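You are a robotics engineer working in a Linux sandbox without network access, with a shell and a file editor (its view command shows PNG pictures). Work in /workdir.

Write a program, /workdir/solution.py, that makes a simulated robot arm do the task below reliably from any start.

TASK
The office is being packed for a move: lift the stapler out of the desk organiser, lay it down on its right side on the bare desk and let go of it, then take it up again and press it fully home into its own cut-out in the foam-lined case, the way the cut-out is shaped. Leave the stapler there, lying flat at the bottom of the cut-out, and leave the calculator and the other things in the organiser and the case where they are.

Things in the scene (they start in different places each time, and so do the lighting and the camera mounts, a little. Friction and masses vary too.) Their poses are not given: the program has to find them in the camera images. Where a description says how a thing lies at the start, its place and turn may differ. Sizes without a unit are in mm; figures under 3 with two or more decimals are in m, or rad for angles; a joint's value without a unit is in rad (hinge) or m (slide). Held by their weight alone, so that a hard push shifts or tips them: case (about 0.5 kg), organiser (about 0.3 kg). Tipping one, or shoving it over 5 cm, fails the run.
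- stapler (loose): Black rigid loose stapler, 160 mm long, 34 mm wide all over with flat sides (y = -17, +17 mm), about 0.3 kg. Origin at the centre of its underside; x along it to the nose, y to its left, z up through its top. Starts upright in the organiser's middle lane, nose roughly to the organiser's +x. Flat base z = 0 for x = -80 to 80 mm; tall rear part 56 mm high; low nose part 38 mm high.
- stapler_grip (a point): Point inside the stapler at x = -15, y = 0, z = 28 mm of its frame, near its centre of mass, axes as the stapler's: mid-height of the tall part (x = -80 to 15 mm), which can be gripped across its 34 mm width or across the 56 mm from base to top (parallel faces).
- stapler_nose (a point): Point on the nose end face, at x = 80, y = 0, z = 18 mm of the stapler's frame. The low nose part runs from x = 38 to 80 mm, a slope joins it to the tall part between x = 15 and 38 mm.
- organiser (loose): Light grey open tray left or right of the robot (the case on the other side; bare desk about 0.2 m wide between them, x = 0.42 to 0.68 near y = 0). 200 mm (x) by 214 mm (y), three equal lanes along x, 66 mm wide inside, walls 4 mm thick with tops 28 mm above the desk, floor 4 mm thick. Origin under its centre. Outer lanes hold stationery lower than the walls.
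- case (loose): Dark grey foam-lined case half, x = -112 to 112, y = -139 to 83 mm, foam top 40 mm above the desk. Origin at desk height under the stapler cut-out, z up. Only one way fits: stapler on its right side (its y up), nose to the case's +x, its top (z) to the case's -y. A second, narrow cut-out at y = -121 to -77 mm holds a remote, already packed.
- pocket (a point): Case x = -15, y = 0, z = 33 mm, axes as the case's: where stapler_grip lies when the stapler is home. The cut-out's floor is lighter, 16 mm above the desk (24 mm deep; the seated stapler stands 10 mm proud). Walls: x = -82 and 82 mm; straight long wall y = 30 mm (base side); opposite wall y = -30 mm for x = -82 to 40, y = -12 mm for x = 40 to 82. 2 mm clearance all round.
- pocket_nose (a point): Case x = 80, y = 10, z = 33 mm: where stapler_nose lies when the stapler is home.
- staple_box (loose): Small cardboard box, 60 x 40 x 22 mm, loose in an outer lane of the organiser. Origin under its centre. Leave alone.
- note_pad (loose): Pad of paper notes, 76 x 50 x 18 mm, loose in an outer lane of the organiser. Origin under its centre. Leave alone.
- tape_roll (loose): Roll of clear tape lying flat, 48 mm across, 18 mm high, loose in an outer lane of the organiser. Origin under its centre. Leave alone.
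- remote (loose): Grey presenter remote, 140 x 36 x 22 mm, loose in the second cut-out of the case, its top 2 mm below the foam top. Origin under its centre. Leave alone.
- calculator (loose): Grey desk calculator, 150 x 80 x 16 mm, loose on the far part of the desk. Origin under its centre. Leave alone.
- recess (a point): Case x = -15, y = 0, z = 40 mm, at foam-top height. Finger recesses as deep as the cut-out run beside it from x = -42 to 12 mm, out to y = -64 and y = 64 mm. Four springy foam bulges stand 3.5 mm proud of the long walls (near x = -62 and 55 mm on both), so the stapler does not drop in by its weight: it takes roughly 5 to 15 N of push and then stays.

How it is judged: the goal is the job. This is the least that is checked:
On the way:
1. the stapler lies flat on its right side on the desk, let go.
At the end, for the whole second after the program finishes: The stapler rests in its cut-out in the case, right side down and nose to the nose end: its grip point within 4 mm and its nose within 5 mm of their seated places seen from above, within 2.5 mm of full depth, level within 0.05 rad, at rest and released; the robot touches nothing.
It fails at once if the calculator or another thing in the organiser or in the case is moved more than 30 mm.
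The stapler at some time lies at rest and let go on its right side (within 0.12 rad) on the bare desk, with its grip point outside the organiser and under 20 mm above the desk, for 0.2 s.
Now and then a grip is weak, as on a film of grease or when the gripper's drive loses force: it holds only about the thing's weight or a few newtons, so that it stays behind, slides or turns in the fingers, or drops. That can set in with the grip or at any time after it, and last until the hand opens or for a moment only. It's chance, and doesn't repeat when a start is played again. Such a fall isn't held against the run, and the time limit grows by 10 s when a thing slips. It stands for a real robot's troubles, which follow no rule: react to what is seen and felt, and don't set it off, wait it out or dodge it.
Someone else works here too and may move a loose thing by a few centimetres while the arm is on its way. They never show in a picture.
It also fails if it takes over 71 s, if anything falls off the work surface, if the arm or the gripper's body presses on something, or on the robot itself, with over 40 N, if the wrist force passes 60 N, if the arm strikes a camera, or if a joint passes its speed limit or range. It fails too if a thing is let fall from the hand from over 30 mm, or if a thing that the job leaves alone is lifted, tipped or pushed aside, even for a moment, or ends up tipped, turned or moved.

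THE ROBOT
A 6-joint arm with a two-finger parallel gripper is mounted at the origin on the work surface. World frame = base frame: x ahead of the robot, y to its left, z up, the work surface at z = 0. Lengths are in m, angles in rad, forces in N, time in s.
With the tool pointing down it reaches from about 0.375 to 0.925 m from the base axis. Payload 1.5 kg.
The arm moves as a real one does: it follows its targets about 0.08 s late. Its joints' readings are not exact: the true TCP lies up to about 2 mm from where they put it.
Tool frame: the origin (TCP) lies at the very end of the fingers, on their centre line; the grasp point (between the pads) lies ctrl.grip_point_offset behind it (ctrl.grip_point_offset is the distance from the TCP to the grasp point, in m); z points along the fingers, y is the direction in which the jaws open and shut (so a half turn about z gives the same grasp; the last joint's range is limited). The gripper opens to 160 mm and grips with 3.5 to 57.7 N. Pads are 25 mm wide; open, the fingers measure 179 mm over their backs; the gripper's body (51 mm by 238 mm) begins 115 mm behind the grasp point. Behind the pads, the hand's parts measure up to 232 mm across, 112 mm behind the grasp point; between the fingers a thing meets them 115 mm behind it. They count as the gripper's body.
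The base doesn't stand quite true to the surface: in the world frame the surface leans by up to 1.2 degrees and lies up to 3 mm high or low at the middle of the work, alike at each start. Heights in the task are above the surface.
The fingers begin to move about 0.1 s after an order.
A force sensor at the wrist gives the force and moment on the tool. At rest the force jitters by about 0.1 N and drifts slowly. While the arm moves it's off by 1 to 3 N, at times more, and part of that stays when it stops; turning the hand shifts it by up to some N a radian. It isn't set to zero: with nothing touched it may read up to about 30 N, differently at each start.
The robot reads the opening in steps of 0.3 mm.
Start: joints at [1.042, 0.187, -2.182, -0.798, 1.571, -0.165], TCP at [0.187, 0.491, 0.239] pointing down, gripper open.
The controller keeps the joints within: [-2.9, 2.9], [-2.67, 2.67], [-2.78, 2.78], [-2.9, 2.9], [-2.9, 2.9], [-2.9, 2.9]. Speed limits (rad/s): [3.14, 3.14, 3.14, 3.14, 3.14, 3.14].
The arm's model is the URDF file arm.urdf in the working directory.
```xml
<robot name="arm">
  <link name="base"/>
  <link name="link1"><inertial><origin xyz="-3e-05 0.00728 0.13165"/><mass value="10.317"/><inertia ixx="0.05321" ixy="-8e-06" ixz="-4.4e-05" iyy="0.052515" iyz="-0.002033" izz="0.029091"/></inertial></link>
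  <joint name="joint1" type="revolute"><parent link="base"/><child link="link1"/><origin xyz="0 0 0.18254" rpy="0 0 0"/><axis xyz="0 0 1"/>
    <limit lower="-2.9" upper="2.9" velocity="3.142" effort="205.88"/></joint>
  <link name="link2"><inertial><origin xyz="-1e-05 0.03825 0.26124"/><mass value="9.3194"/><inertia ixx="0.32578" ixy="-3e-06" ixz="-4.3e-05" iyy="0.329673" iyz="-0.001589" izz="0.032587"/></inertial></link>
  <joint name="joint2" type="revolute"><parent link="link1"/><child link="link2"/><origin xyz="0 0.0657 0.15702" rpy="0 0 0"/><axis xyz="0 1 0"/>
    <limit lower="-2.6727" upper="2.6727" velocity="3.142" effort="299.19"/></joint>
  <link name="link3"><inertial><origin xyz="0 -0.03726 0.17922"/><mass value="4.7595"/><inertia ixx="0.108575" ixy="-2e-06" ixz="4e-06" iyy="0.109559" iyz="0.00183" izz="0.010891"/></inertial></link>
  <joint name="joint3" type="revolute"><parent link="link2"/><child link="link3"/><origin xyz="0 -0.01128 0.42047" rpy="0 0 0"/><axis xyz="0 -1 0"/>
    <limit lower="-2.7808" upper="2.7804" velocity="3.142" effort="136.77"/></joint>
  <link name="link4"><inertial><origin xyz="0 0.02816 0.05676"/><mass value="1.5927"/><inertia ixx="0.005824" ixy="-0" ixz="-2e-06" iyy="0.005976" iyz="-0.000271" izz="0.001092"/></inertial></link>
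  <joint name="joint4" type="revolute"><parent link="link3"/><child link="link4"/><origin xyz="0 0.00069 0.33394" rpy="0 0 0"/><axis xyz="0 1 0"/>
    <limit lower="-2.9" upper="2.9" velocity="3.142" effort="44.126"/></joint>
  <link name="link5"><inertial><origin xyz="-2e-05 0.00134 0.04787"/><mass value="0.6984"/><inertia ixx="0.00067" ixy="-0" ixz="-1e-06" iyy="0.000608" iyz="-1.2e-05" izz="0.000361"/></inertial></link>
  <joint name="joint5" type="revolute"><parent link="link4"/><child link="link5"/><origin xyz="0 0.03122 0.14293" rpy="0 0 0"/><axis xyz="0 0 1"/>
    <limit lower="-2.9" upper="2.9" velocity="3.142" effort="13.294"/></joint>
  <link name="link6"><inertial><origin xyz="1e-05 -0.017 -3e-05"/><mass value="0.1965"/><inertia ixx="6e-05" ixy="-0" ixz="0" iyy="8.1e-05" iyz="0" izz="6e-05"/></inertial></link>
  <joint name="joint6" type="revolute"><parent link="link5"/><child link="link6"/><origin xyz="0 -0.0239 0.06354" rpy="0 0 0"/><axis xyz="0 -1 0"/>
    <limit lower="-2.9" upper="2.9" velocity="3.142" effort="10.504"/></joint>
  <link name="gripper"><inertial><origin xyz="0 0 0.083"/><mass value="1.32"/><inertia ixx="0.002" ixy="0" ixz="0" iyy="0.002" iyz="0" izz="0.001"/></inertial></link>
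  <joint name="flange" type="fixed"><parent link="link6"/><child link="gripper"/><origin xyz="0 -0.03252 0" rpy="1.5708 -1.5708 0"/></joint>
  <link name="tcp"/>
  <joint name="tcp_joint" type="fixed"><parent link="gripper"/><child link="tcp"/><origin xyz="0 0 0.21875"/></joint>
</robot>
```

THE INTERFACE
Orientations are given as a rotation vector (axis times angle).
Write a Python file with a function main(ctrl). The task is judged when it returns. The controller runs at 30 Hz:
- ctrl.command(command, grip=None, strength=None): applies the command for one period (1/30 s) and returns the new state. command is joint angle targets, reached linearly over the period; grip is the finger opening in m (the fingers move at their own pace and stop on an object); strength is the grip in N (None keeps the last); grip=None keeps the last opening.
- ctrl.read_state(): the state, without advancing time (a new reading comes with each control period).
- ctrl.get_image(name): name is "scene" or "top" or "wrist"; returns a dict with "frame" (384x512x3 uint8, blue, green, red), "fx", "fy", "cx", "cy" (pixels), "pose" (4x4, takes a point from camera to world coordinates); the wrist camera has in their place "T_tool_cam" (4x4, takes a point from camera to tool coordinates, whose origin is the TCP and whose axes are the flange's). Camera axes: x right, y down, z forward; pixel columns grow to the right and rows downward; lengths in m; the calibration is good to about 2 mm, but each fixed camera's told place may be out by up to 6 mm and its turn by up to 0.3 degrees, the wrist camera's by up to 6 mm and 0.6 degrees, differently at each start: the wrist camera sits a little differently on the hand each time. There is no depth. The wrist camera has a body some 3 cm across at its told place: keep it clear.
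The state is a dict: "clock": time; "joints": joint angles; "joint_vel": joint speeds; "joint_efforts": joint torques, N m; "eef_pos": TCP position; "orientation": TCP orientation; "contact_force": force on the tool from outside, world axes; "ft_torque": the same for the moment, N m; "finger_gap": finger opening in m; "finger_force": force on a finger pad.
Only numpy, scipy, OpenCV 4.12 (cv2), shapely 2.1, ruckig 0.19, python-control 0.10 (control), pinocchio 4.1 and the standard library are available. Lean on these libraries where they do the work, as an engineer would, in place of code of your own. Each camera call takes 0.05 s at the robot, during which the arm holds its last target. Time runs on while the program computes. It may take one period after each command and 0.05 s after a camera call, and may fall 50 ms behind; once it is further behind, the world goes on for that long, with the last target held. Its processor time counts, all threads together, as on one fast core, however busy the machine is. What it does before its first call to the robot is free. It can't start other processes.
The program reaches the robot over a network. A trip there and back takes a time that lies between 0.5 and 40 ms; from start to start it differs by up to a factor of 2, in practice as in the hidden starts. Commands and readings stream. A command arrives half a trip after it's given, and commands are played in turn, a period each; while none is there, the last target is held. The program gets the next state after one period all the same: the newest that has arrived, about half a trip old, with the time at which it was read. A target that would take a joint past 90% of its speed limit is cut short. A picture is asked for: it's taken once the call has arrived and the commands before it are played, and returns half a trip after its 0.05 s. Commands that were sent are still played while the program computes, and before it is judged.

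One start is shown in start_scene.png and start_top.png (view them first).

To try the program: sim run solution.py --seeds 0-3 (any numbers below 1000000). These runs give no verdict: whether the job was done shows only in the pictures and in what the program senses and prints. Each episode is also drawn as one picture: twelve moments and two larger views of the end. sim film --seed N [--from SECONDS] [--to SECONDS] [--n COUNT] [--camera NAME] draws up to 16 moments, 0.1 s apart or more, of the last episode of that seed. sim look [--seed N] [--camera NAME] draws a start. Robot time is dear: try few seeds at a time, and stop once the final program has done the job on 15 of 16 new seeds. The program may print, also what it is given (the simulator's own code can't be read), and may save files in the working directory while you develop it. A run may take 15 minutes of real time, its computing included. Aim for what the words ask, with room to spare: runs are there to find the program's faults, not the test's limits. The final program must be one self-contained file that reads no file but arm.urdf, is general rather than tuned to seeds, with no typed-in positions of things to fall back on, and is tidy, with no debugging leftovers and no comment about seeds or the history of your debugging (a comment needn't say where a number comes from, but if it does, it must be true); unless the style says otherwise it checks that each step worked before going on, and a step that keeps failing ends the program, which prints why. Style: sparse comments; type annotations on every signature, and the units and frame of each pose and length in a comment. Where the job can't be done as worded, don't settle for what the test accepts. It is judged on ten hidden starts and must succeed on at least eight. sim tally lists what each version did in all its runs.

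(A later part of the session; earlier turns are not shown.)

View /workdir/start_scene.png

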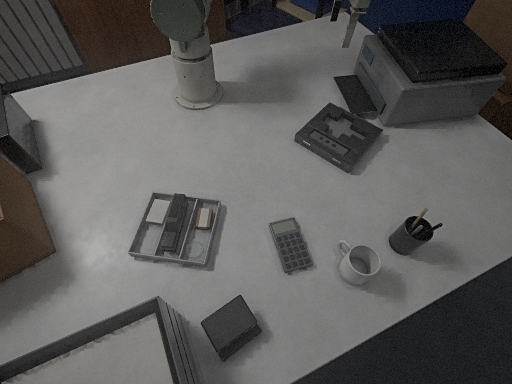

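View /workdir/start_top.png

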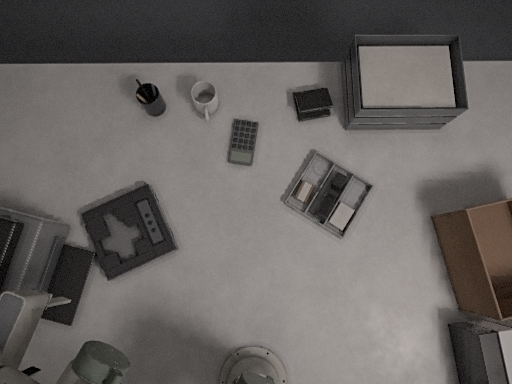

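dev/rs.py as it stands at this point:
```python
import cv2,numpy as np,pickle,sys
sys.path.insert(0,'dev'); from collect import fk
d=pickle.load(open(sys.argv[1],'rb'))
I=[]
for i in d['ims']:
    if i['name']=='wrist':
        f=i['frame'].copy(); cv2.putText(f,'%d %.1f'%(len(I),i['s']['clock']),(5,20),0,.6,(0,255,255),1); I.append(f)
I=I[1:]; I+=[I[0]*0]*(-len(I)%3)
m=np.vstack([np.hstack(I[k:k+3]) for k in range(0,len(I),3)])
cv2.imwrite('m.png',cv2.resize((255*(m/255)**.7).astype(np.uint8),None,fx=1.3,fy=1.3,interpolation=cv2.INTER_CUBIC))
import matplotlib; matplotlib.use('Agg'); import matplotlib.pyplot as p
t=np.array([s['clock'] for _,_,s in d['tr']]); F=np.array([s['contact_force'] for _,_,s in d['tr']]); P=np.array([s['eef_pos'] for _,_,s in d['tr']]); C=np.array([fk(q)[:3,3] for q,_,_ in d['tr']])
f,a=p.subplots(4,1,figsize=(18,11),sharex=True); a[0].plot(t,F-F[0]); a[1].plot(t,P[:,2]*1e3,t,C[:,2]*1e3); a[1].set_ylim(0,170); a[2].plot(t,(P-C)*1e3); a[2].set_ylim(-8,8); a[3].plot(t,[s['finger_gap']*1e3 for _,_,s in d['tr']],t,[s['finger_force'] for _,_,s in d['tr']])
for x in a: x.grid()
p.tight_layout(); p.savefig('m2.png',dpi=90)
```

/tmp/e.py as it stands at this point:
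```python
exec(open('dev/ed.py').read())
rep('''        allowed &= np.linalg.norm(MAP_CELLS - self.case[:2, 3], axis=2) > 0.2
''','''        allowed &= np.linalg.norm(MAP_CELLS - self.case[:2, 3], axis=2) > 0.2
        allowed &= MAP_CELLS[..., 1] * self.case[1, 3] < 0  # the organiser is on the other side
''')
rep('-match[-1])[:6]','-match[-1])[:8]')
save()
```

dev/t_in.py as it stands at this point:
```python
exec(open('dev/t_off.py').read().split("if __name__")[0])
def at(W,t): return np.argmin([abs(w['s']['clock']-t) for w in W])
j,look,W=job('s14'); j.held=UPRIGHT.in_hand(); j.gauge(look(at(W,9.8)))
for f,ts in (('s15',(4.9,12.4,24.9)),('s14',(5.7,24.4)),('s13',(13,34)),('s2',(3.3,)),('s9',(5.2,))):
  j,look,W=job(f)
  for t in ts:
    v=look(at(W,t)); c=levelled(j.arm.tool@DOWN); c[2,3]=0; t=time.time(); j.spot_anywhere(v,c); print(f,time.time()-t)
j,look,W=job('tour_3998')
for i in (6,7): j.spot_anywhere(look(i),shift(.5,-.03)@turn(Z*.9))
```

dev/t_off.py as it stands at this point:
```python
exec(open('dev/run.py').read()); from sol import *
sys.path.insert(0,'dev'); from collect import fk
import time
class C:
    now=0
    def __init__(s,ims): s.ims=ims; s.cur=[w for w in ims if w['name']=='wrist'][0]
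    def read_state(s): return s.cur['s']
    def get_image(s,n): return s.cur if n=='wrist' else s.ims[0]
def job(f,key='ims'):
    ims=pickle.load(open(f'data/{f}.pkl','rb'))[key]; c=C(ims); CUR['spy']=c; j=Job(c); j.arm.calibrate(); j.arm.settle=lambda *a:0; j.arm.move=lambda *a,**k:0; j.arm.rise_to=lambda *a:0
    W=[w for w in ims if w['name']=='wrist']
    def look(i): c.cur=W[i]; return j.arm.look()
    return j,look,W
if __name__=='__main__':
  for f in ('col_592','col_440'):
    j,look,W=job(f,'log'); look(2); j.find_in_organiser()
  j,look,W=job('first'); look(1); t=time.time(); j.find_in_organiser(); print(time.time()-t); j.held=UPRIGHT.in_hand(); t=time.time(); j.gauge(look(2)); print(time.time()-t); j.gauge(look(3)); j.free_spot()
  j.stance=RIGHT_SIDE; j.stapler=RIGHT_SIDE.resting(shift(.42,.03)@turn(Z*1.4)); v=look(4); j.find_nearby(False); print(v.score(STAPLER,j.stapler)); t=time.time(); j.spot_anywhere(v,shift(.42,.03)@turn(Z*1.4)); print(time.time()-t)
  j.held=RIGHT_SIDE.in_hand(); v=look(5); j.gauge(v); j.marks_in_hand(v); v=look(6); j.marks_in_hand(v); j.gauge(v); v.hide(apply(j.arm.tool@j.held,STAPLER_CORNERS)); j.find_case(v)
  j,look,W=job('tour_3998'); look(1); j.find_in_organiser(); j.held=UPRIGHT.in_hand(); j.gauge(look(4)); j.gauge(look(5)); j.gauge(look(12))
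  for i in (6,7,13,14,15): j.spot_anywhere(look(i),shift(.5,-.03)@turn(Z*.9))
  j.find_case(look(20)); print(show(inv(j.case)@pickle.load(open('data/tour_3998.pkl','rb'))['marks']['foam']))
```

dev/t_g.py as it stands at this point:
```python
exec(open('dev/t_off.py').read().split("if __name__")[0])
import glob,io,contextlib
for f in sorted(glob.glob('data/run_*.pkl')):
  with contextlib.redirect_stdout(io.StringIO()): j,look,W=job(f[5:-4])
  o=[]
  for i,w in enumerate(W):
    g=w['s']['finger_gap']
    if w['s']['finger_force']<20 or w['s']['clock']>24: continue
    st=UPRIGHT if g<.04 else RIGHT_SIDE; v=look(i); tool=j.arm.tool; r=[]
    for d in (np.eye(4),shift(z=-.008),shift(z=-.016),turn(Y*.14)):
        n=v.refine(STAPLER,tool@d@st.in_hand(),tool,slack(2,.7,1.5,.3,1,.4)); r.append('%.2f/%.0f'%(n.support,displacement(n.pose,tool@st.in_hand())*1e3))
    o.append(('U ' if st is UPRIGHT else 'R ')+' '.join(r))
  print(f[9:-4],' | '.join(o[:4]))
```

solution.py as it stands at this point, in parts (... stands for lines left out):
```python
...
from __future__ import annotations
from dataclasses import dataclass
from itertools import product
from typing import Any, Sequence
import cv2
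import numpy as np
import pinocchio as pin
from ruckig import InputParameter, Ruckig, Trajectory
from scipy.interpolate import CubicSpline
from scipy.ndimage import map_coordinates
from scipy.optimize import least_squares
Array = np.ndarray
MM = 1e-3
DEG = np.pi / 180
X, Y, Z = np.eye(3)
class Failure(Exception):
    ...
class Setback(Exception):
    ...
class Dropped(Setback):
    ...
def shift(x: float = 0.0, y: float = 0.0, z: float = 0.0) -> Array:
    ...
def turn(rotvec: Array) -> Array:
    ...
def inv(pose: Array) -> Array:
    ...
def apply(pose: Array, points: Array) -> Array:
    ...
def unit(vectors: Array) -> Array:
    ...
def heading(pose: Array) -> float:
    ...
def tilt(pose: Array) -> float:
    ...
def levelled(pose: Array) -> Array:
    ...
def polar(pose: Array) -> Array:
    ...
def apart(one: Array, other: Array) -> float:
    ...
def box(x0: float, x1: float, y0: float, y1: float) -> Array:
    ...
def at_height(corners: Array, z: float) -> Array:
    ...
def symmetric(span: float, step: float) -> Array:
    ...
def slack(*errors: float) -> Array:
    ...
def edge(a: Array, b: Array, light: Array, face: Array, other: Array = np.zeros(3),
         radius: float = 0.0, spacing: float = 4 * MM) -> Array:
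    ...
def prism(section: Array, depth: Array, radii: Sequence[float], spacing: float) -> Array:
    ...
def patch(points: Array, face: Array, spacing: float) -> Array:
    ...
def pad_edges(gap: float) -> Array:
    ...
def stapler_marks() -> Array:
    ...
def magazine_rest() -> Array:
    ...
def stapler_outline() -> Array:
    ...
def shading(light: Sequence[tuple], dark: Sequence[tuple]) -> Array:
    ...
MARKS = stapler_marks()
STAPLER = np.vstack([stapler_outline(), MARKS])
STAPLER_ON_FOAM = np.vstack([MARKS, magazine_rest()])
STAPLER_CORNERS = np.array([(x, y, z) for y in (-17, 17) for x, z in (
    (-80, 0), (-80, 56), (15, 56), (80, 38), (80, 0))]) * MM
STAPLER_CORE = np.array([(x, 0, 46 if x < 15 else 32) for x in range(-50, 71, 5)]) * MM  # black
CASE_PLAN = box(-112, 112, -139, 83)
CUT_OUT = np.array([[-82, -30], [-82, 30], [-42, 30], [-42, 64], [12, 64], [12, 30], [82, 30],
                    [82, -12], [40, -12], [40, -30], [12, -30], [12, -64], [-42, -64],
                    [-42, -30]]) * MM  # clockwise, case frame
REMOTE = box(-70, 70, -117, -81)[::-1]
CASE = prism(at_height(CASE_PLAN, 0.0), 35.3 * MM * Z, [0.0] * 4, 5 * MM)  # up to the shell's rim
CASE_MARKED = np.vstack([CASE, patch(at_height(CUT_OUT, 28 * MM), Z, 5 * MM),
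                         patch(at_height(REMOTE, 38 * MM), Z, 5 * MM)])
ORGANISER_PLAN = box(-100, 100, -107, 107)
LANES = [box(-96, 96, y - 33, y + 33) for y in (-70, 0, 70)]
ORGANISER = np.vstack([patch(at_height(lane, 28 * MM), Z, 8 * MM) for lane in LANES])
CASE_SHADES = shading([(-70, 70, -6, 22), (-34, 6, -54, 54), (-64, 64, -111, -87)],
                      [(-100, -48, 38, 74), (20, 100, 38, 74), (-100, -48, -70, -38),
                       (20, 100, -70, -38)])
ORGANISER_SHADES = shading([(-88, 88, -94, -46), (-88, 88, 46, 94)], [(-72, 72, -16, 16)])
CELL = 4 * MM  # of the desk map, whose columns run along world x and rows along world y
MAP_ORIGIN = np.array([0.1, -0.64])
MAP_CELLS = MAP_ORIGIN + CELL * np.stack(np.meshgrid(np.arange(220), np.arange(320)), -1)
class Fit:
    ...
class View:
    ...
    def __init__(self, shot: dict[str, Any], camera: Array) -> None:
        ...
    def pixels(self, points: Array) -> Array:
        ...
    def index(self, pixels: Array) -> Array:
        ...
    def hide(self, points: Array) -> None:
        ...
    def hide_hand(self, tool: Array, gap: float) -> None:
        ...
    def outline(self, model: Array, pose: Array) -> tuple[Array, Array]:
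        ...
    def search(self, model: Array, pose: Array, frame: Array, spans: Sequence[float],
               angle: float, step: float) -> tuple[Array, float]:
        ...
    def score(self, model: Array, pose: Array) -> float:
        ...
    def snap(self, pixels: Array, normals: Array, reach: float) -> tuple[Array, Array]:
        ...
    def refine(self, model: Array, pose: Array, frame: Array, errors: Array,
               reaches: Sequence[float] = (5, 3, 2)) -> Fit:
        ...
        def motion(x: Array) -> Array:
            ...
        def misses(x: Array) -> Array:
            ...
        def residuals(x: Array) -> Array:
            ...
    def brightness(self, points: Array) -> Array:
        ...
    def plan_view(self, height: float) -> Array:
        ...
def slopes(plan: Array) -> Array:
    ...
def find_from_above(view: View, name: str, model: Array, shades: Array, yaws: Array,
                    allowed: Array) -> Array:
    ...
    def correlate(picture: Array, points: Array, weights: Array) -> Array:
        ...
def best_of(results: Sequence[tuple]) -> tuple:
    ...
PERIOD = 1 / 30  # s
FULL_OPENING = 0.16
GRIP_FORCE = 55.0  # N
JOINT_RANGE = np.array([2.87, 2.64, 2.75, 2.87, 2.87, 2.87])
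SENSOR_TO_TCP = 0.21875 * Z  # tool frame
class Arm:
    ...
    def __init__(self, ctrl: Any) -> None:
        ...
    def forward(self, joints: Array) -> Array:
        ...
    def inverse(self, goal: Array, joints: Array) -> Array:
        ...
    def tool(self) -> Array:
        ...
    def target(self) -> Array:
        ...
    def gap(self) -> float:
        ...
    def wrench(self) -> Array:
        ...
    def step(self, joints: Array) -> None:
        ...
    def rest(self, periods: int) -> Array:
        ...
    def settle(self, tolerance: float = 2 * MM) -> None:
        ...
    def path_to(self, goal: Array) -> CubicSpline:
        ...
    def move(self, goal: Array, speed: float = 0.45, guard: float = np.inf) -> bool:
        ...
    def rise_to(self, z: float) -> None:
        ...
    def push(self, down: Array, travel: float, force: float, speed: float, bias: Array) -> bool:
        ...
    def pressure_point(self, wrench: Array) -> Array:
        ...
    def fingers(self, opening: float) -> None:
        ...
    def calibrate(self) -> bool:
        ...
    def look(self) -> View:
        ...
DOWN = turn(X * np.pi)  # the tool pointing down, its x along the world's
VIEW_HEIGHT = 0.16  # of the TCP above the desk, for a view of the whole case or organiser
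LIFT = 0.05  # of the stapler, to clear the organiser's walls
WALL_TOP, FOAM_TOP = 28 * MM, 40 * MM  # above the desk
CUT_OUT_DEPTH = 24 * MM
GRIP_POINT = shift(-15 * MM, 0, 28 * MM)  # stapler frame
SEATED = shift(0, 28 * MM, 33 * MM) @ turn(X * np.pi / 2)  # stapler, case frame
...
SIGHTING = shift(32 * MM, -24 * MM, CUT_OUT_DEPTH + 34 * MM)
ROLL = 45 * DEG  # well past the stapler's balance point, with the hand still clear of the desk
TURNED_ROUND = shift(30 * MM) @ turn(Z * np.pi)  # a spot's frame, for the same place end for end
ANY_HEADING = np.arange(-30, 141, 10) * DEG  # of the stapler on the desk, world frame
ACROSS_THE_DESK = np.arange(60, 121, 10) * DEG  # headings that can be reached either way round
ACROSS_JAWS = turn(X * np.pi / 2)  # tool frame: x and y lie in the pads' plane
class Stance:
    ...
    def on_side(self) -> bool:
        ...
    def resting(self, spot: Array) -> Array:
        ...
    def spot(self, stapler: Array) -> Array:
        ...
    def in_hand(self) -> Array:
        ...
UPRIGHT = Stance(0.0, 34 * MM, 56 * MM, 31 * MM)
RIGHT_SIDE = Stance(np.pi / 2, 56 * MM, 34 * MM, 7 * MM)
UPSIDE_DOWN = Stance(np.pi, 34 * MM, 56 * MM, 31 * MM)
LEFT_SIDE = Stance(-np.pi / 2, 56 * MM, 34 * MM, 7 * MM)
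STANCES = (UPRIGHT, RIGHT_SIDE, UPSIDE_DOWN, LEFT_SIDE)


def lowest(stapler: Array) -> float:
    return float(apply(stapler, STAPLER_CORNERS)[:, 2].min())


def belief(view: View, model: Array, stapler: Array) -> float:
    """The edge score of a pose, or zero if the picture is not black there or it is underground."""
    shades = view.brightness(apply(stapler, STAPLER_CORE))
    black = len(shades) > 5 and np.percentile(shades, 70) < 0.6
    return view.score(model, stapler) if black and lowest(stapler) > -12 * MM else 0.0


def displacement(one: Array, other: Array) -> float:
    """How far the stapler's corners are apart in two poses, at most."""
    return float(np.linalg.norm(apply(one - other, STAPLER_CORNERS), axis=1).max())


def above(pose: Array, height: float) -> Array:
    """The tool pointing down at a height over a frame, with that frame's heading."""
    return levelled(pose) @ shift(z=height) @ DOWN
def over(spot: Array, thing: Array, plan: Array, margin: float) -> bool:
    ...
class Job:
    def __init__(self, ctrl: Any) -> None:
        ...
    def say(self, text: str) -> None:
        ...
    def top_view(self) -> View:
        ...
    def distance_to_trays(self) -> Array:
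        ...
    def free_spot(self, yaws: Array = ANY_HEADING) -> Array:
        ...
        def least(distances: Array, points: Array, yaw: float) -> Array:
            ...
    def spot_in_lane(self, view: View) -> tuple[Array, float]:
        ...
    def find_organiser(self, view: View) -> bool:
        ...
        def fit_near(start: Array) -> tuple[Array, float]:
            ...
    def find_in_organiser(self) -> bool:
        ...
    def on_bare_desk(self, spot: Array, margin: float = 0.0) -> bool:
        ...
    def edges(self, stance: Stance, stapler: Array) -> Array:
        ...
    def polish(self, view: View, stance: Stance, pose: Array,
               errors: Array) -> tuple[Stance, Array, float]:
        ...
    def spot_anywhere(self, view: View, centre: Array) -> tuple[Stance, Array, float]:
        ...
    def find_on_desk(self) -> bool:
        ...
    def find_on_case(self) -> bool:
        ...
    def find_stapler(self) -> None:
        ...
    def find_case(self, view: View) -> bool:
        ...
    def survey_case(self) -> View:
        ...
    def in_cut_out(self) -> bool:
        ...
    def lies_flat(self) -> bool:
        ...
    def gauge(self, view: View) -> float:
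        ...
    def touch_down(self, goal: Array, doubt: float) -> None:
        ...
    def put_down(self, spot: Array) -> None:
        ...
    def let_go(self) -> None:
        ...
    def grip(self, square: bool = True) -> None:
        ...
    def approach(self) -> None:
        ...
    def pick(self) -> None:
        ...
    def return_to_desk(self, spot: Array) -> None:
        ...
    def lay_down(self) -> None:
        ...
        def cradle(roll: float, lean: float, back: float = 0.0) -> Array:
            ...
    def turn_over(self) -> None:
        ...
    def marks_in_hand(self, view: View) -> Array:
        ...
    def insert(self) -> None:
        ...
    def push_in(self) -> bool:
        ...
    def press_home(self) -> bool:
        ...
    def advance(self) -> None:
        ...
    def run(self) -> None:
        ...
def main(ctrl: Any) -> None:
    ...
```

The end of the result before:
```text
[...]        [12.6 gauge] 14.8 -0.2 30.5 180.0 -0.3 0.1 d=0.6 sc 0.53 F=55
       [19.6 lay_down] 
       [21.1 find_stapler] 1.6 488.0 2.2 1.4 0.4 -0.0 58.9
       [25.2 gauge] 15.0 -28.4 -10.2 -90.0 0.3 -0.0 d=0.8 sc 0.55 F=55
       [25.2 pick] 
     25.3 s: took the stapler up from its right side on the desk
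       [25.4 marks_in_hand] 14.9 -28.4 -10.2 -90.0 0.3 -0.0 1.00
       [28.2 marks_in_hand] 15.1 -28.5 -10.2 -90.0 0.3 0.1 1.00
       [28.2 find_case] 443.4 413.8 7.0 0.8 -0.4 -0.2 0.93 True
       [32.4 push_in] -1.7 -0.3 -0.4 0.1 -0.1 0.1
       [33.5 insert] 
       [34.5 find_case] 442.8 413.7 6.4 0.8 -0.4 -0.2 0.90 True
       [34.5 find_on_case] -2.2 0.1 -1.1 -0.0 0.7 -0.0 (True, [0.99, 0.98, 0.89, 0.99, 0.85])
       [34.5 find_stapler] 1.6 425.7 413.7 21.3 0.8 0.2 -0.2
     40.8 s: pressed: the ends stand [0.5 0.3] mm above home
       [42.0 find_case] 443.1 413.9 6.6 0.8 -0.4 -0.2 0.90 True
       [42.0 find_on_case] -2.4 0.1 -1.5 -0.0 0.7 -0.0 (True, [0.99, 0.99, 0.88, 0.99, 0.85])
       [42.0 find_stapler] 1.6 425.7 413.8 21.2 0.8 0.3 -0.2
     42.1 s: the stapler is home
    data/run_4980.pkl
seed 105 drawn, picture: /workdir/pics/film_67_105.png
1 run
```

```bash
cd /workdir && sim run solution.py --seeds 247,250
```

```text
seed 247: ran (43.71 s, 2.99 s of it while the program computed)
  peaks (forces smoothed over 0.04 s; joint_speed as a share of its limit): {'wrist_N': 29.77, 'joint_speed': 0.4}
  printed:
     25.0 s: took the stapler up from its right side on the desk
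     41.0 s: pressed: the ends stand [-0.  -0.8] mm above home
     42.2 s: the stapler is home
seed 250: ran (48.4 s, 6.9 s of it while the program computed)
  peaks (forces smoothed over 0.04 s; joint_speed as a share of its limit): {'wrist_N': 27.45, 'joint_speed': 0.49}
  printed:
     24.1 s: took the stapler up from its right side on the desk
     42.5 s: pressed: the ends stand [-0.1 -0.5] mm above home
     45.0 s: the stapler is home
seed 247 drawn, picture: /workdir/pics/film_69_247.png
seed 250 drawn, picture: /workdir/pics/film_69_250.png
2 run
```

```bash
cd /workdir && sim run dev/run.py --seeds 250 | tee /tmp/o; python3 dev/rs.py $(grep -o 'data/run.*pkl' /tmp/o)
```

View /workdir/m.png

```text
seed 250: ran (48.55 s, 6.92 s of it while the program computed)
  peaks (forces smoothed over 0.04 s; joint_speed as a share of its limit): {'wrist_N': 27.75, 'joint_speed': 0.49}
  printed:
       [0.0 calibrate] 66.0 -1.7 -196.0 -12.2 0.0 90.2 0.96
       [3.5 find_case] 469.0 263.3 5.6 0.8 -0.4 -14.5 0.81 True
       [5.6 spot_in_lane] 423.0 -173.0 2.8 1.0 -0.5 -7.5 | 0.86 | org 433.1 -170.8 -0.9 1.1 -0.7 -4.7
       [5.6 find_stapler] 0.0 408.1 -171.0 2.7 1.0 -0.5 -7.5
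       [10.1 gauge] 14.4 -0.5 30.5 180.0 -0.5 -0.0 d=1.4 sc 0.59 F=55
       [10.1 pick] 
       [10.1 free_spot] 548.0 16.0 0.0 0.0 0.0 30.0
       [12.0 gauge] 14.6 -0.4 30.3 179.9 -0.4 -0.0 d=0.4 sc 0.53 F=55
       [18.5 lay_down] 
       [19.8 find_stapler] 1.6 547.5 16.2 2.0 0.3 -0.1 28.9
       [24.0 gauge] 14.7 -28.7 -10.5 -89.8 0.1 0.0 d=1.0 sc 0.57 F=55
       [24.0 pick] 
     24.1 s: took the stapler up from its right side on the desk
       [24.2 marks_in_hand] 14.8 -28.8 -10.5 -89.8 0.1 0.3 1.00
       [26.4 marks_in_hand] 14.7 -28.9 -10.5 -89.8 0.1 0.4 1.00
       [26.4 find_case] 468.5 263.6 5.7 0.8 -0.4 -14.4 0.93 True
       [31.8 push_in] 1.4 0.6 -0.3 0.5 -0.8 -0.0
       [32.9 insert] 
       [33.9 find_case] 469.0 263.2 5.5 0.8 -0.4 -14.5 0.95 True
       [33.9 find_on_case] -0.6 0.2 0.2 -0.0 0.0 0.0 (False, [0.53, 0.95, 0.97, 0.97, 0.57])
       [35.1 spot_anywhere] 1.6 454.2 266.0 19.9 -0.0 -0.2 -14.5 0.99
       [35.1 find_stapler] 1.6 454.2 266.0 19.9 -0.0 -0.2 -14.5
     42.8 s: pressed: the ends stand [ 0.1 -0.5] mm above home
       [44.0 find_case] 468.8 263.2 5.4 0.8 -0.4 -14.4 0.95 True
       [44.0 find_on_case] 0.1 -1.0 -1.5 -0.9 0.3 -0.1 (False, [0.27, 0.32, -0.06, 0.64, 0.99])
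       [45.2 spot_anywhere] 1.6 453.9 266.1 19.2 0.0 -0.1 -14.5 0.99
       [45.2 find_stapler] 1.6 453.9 266.1 19.2 0.0 -0.1 -14.5
     45.3 s: the stapler is home
    data/run_508.pkl
seed 250 drawn, picture: /workdir/pics/film_70_250.png
1 run
```

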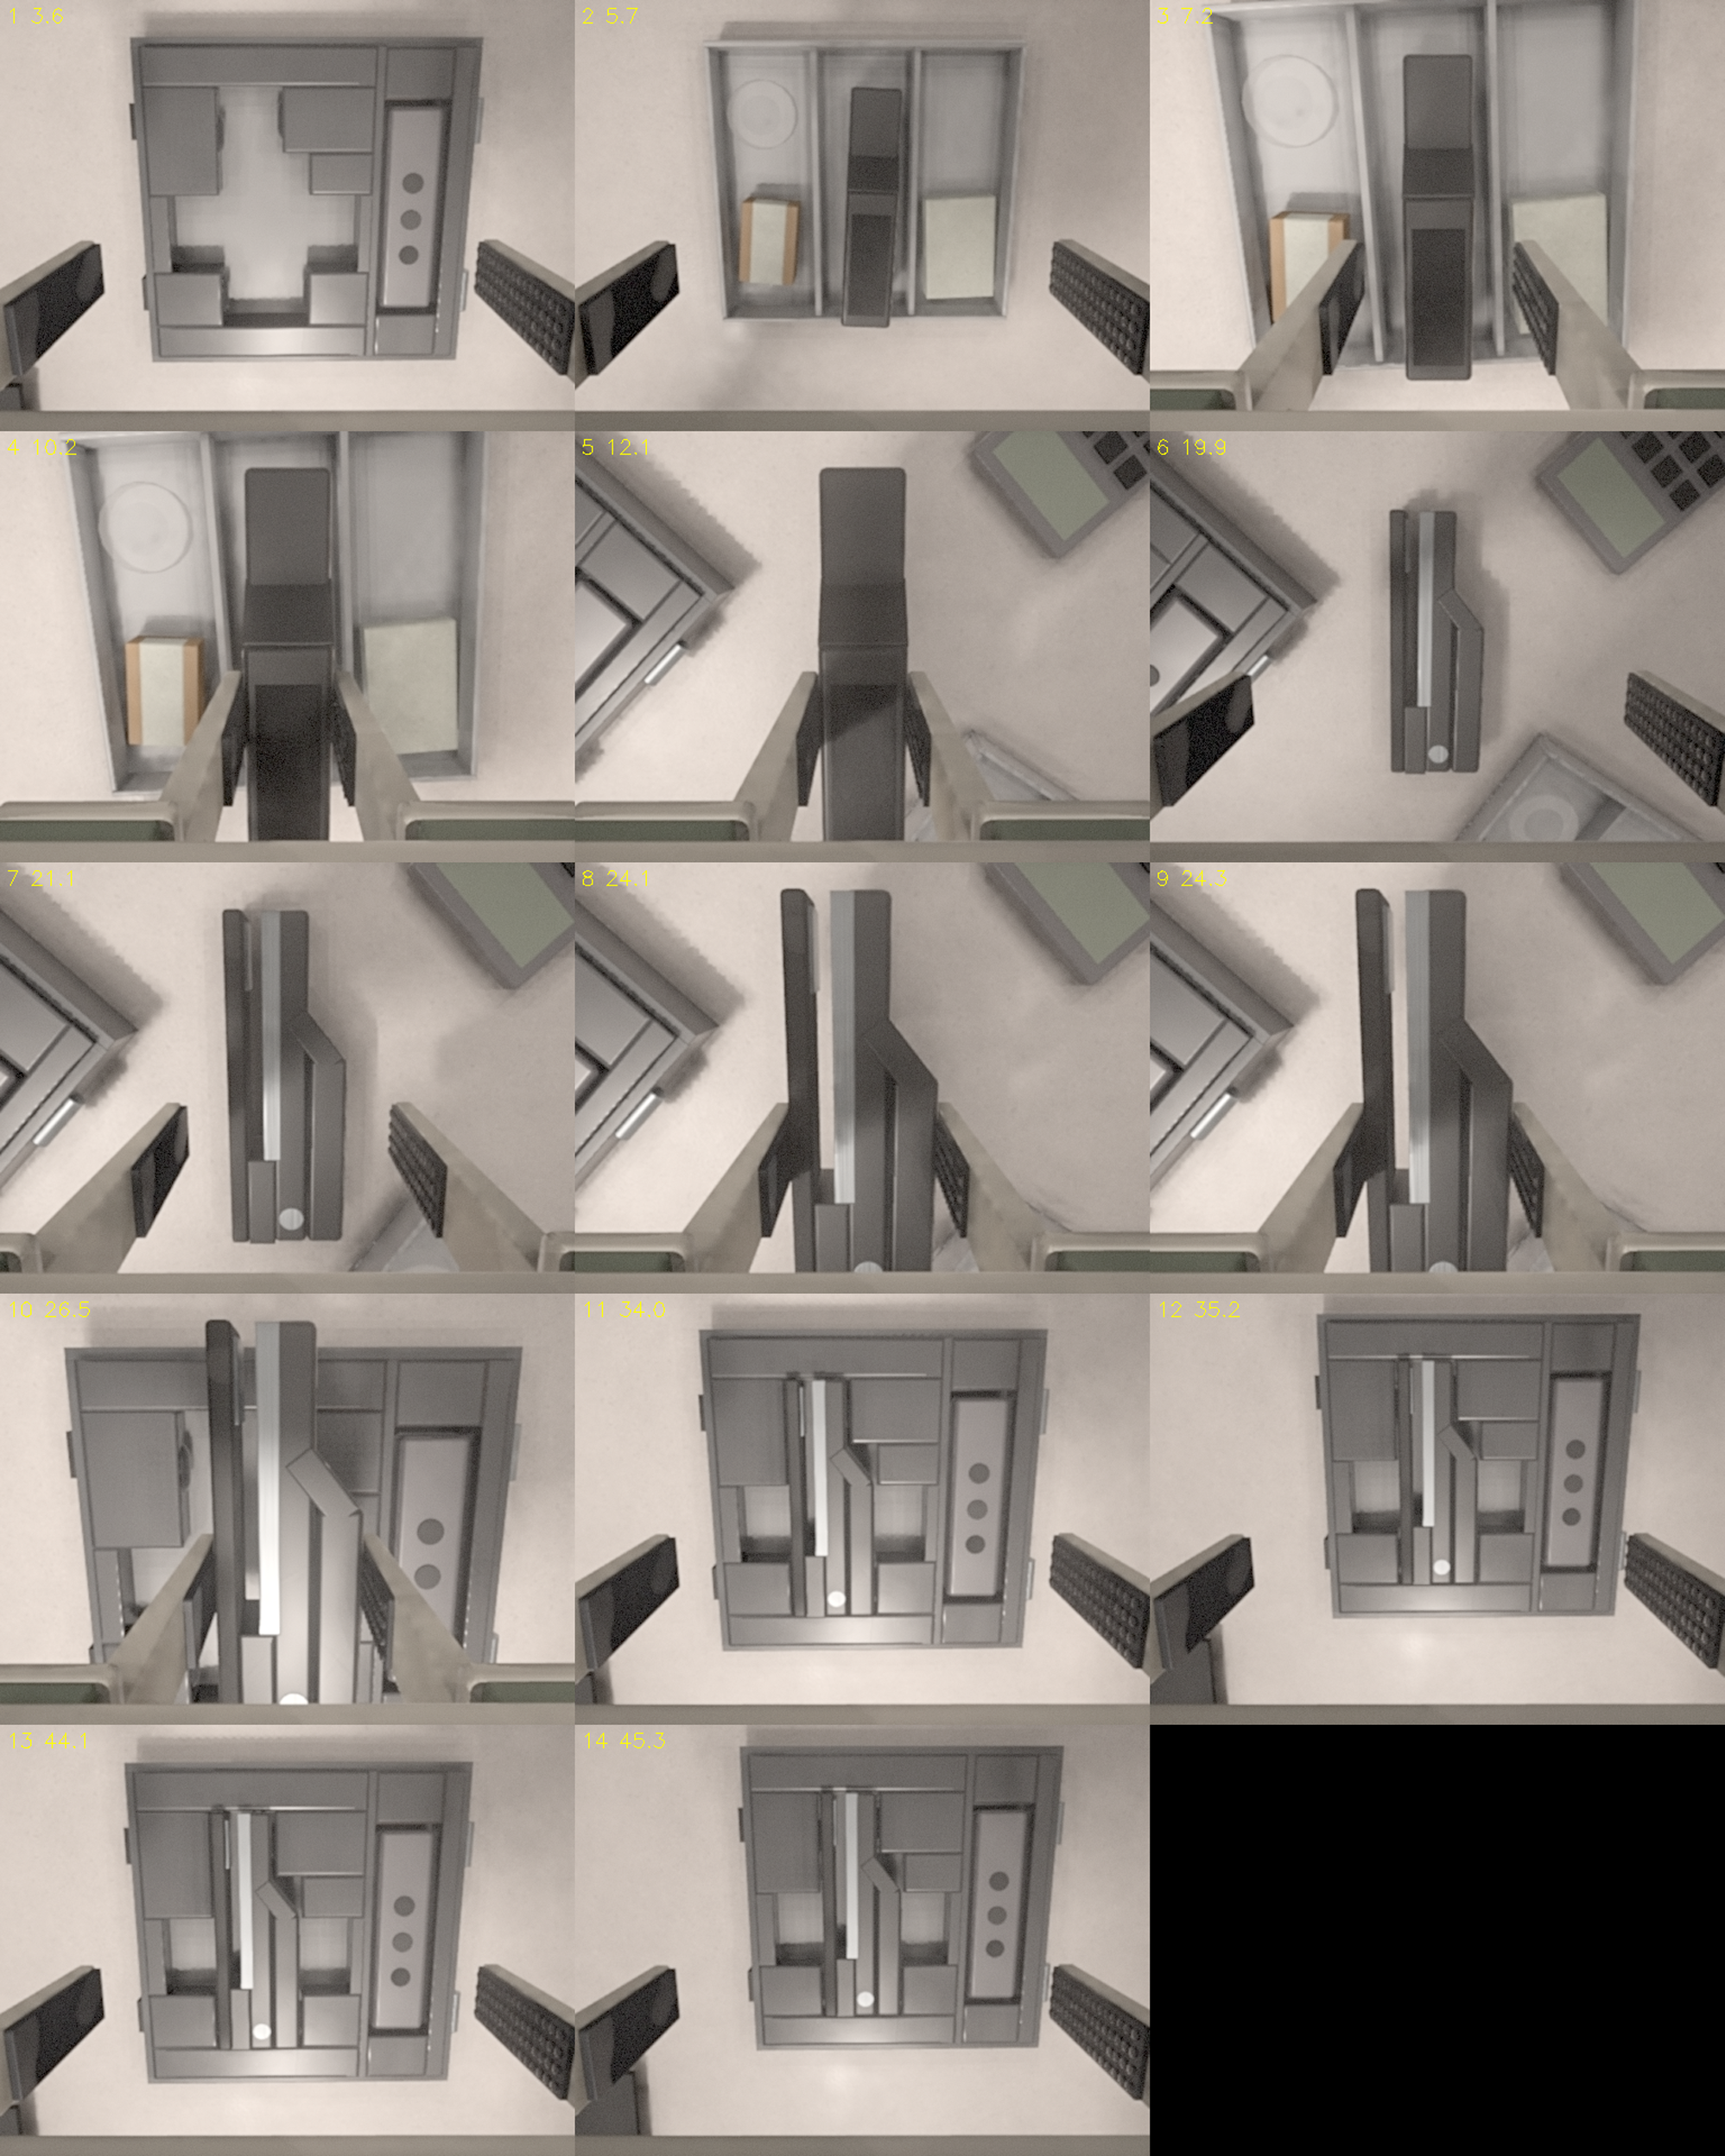

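```bash
cd /workdir && cat > /tmp/e.py <<'EOF'
exec(open('dev/ed.py').read())
between('def belief(','def displacement','''def belief(view: View, model: Array, stapler: Array) -> float:
    """The edge score of a pose. Unless it is high, the picture must also be dark there."""
    shades = view.brightness(apply(stapler, STAPLER_CORE))
    if len(shades) < 6 or lowest(stapler) < -12 * MM:
        return 0.0
    score = view.score(model, stapler)
    return score if score > 0.75 else score * min(np.mean(shades < 0.6) / 0.7, 1.0)


''')
save()
EOF
python3 /tmp/e.py; cat > dev/t_wide.py <<'EOF'
src=open('dev/t_off.py').read().split("if __name__")[0]; exec(src)
import glob,io,contextlib
new=S.belief
def old(view,model,stapler):
    shades = view.brightness(apply(stapler, STAPLER_CORE))
    black = len(shades) > 5 and np.percentile(shades, 70) < 0.6
    return view.score(model, stapler) if black and lowest(stapler) > -12 * MM else 0.0
for f in sorted(glob.glob('data/run_*.pkl')):
  out=[]
  with contextlib.redirect_stdout(io.StringIO()):
    j,look,W=job(f[5:-4])
    ks=[k for k,w in enumerate(W) if abs(w['s']['eef_pos'][2]-.19)<.003][:3]
    for k in ks:
        v=look(k); c=levelled(j.arm.tool); c[2,3]=0; line='%s %d'%(f[9:-4],k)
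        for S.belief in (old,new):
            st,p,q=j.spot_anywhere(v,c); line+=' | %.1f %s %.2f'%(st.roll,show(st.spot(p)),q)
        out.append(line)
    if '508' in f:
        for k in (11,13): look(k); out.append(str(j.find_on_case()))
  if out: print('\n'.join(out))
EOF
python3 dev/t_wide.py
```

```text
4595 12 | 1.6 431.9 -238.9 32.4 2.0 -16.6 -11.6 0.55 | 1.6 431.9 -238.9 32.4 2.0 -16.6 -11.6 0.55
4595 16 | 0.0 458.5 -5.8 0.7 0.1 -0.4 59.5 0.86 | 0.0 458.5 -5.8 0.7 0.1 -0.4 59.5 0.86
508 12 | 1.6 454.2 266.0 19.9 -0.0 -0.2 -14.5 0.99 | 1.6 454.2 266.0 19.9 -0.0 -0.2 -14.5 0.99
508 14 | 1.6 453.9 266.0 19.2 -0.0 -0.1 -14.5 0.99 | 1.6 453.9 266.0 19.2 -0.0 -0.1 -14.5 0.99
True
True
6462 5 | -1.6 433.9 -202.1 -0.6 0.6 -0.2 0.9 0.86 | -1.6 433.9 -202.1 -0.6 0.6 -0.2 0.9 0.86
6716 4 | 0.0 480.4 -226.8 3.6 -1.0 0.4 25.6 0.59 | 0.0 480.4 -226.8 3.6 -1.0 0.4 25.6 0.59
6716 6 | 0.0 479.7 -226.0 4.1 0.0 0.8 25.2 0.58 | 0.0 479.7 -226.0 4.1 0.0 0.8 25.2 0.58
6967 7 | -1.6 504.0 -210.5 -0.6 -0.5 0.2 -10.2 0.93 | -1.6 504.0 -210.5 -0.6 -0.5 0.2 -10.2 0.93
774 9 | -1.6 339.9 -100.6 -0.0 -0.7 -0.3 110.9 0.90 | -1.6 339.9 -100.6 -0.0 -0.7 -0.3 110.9 0.90
```

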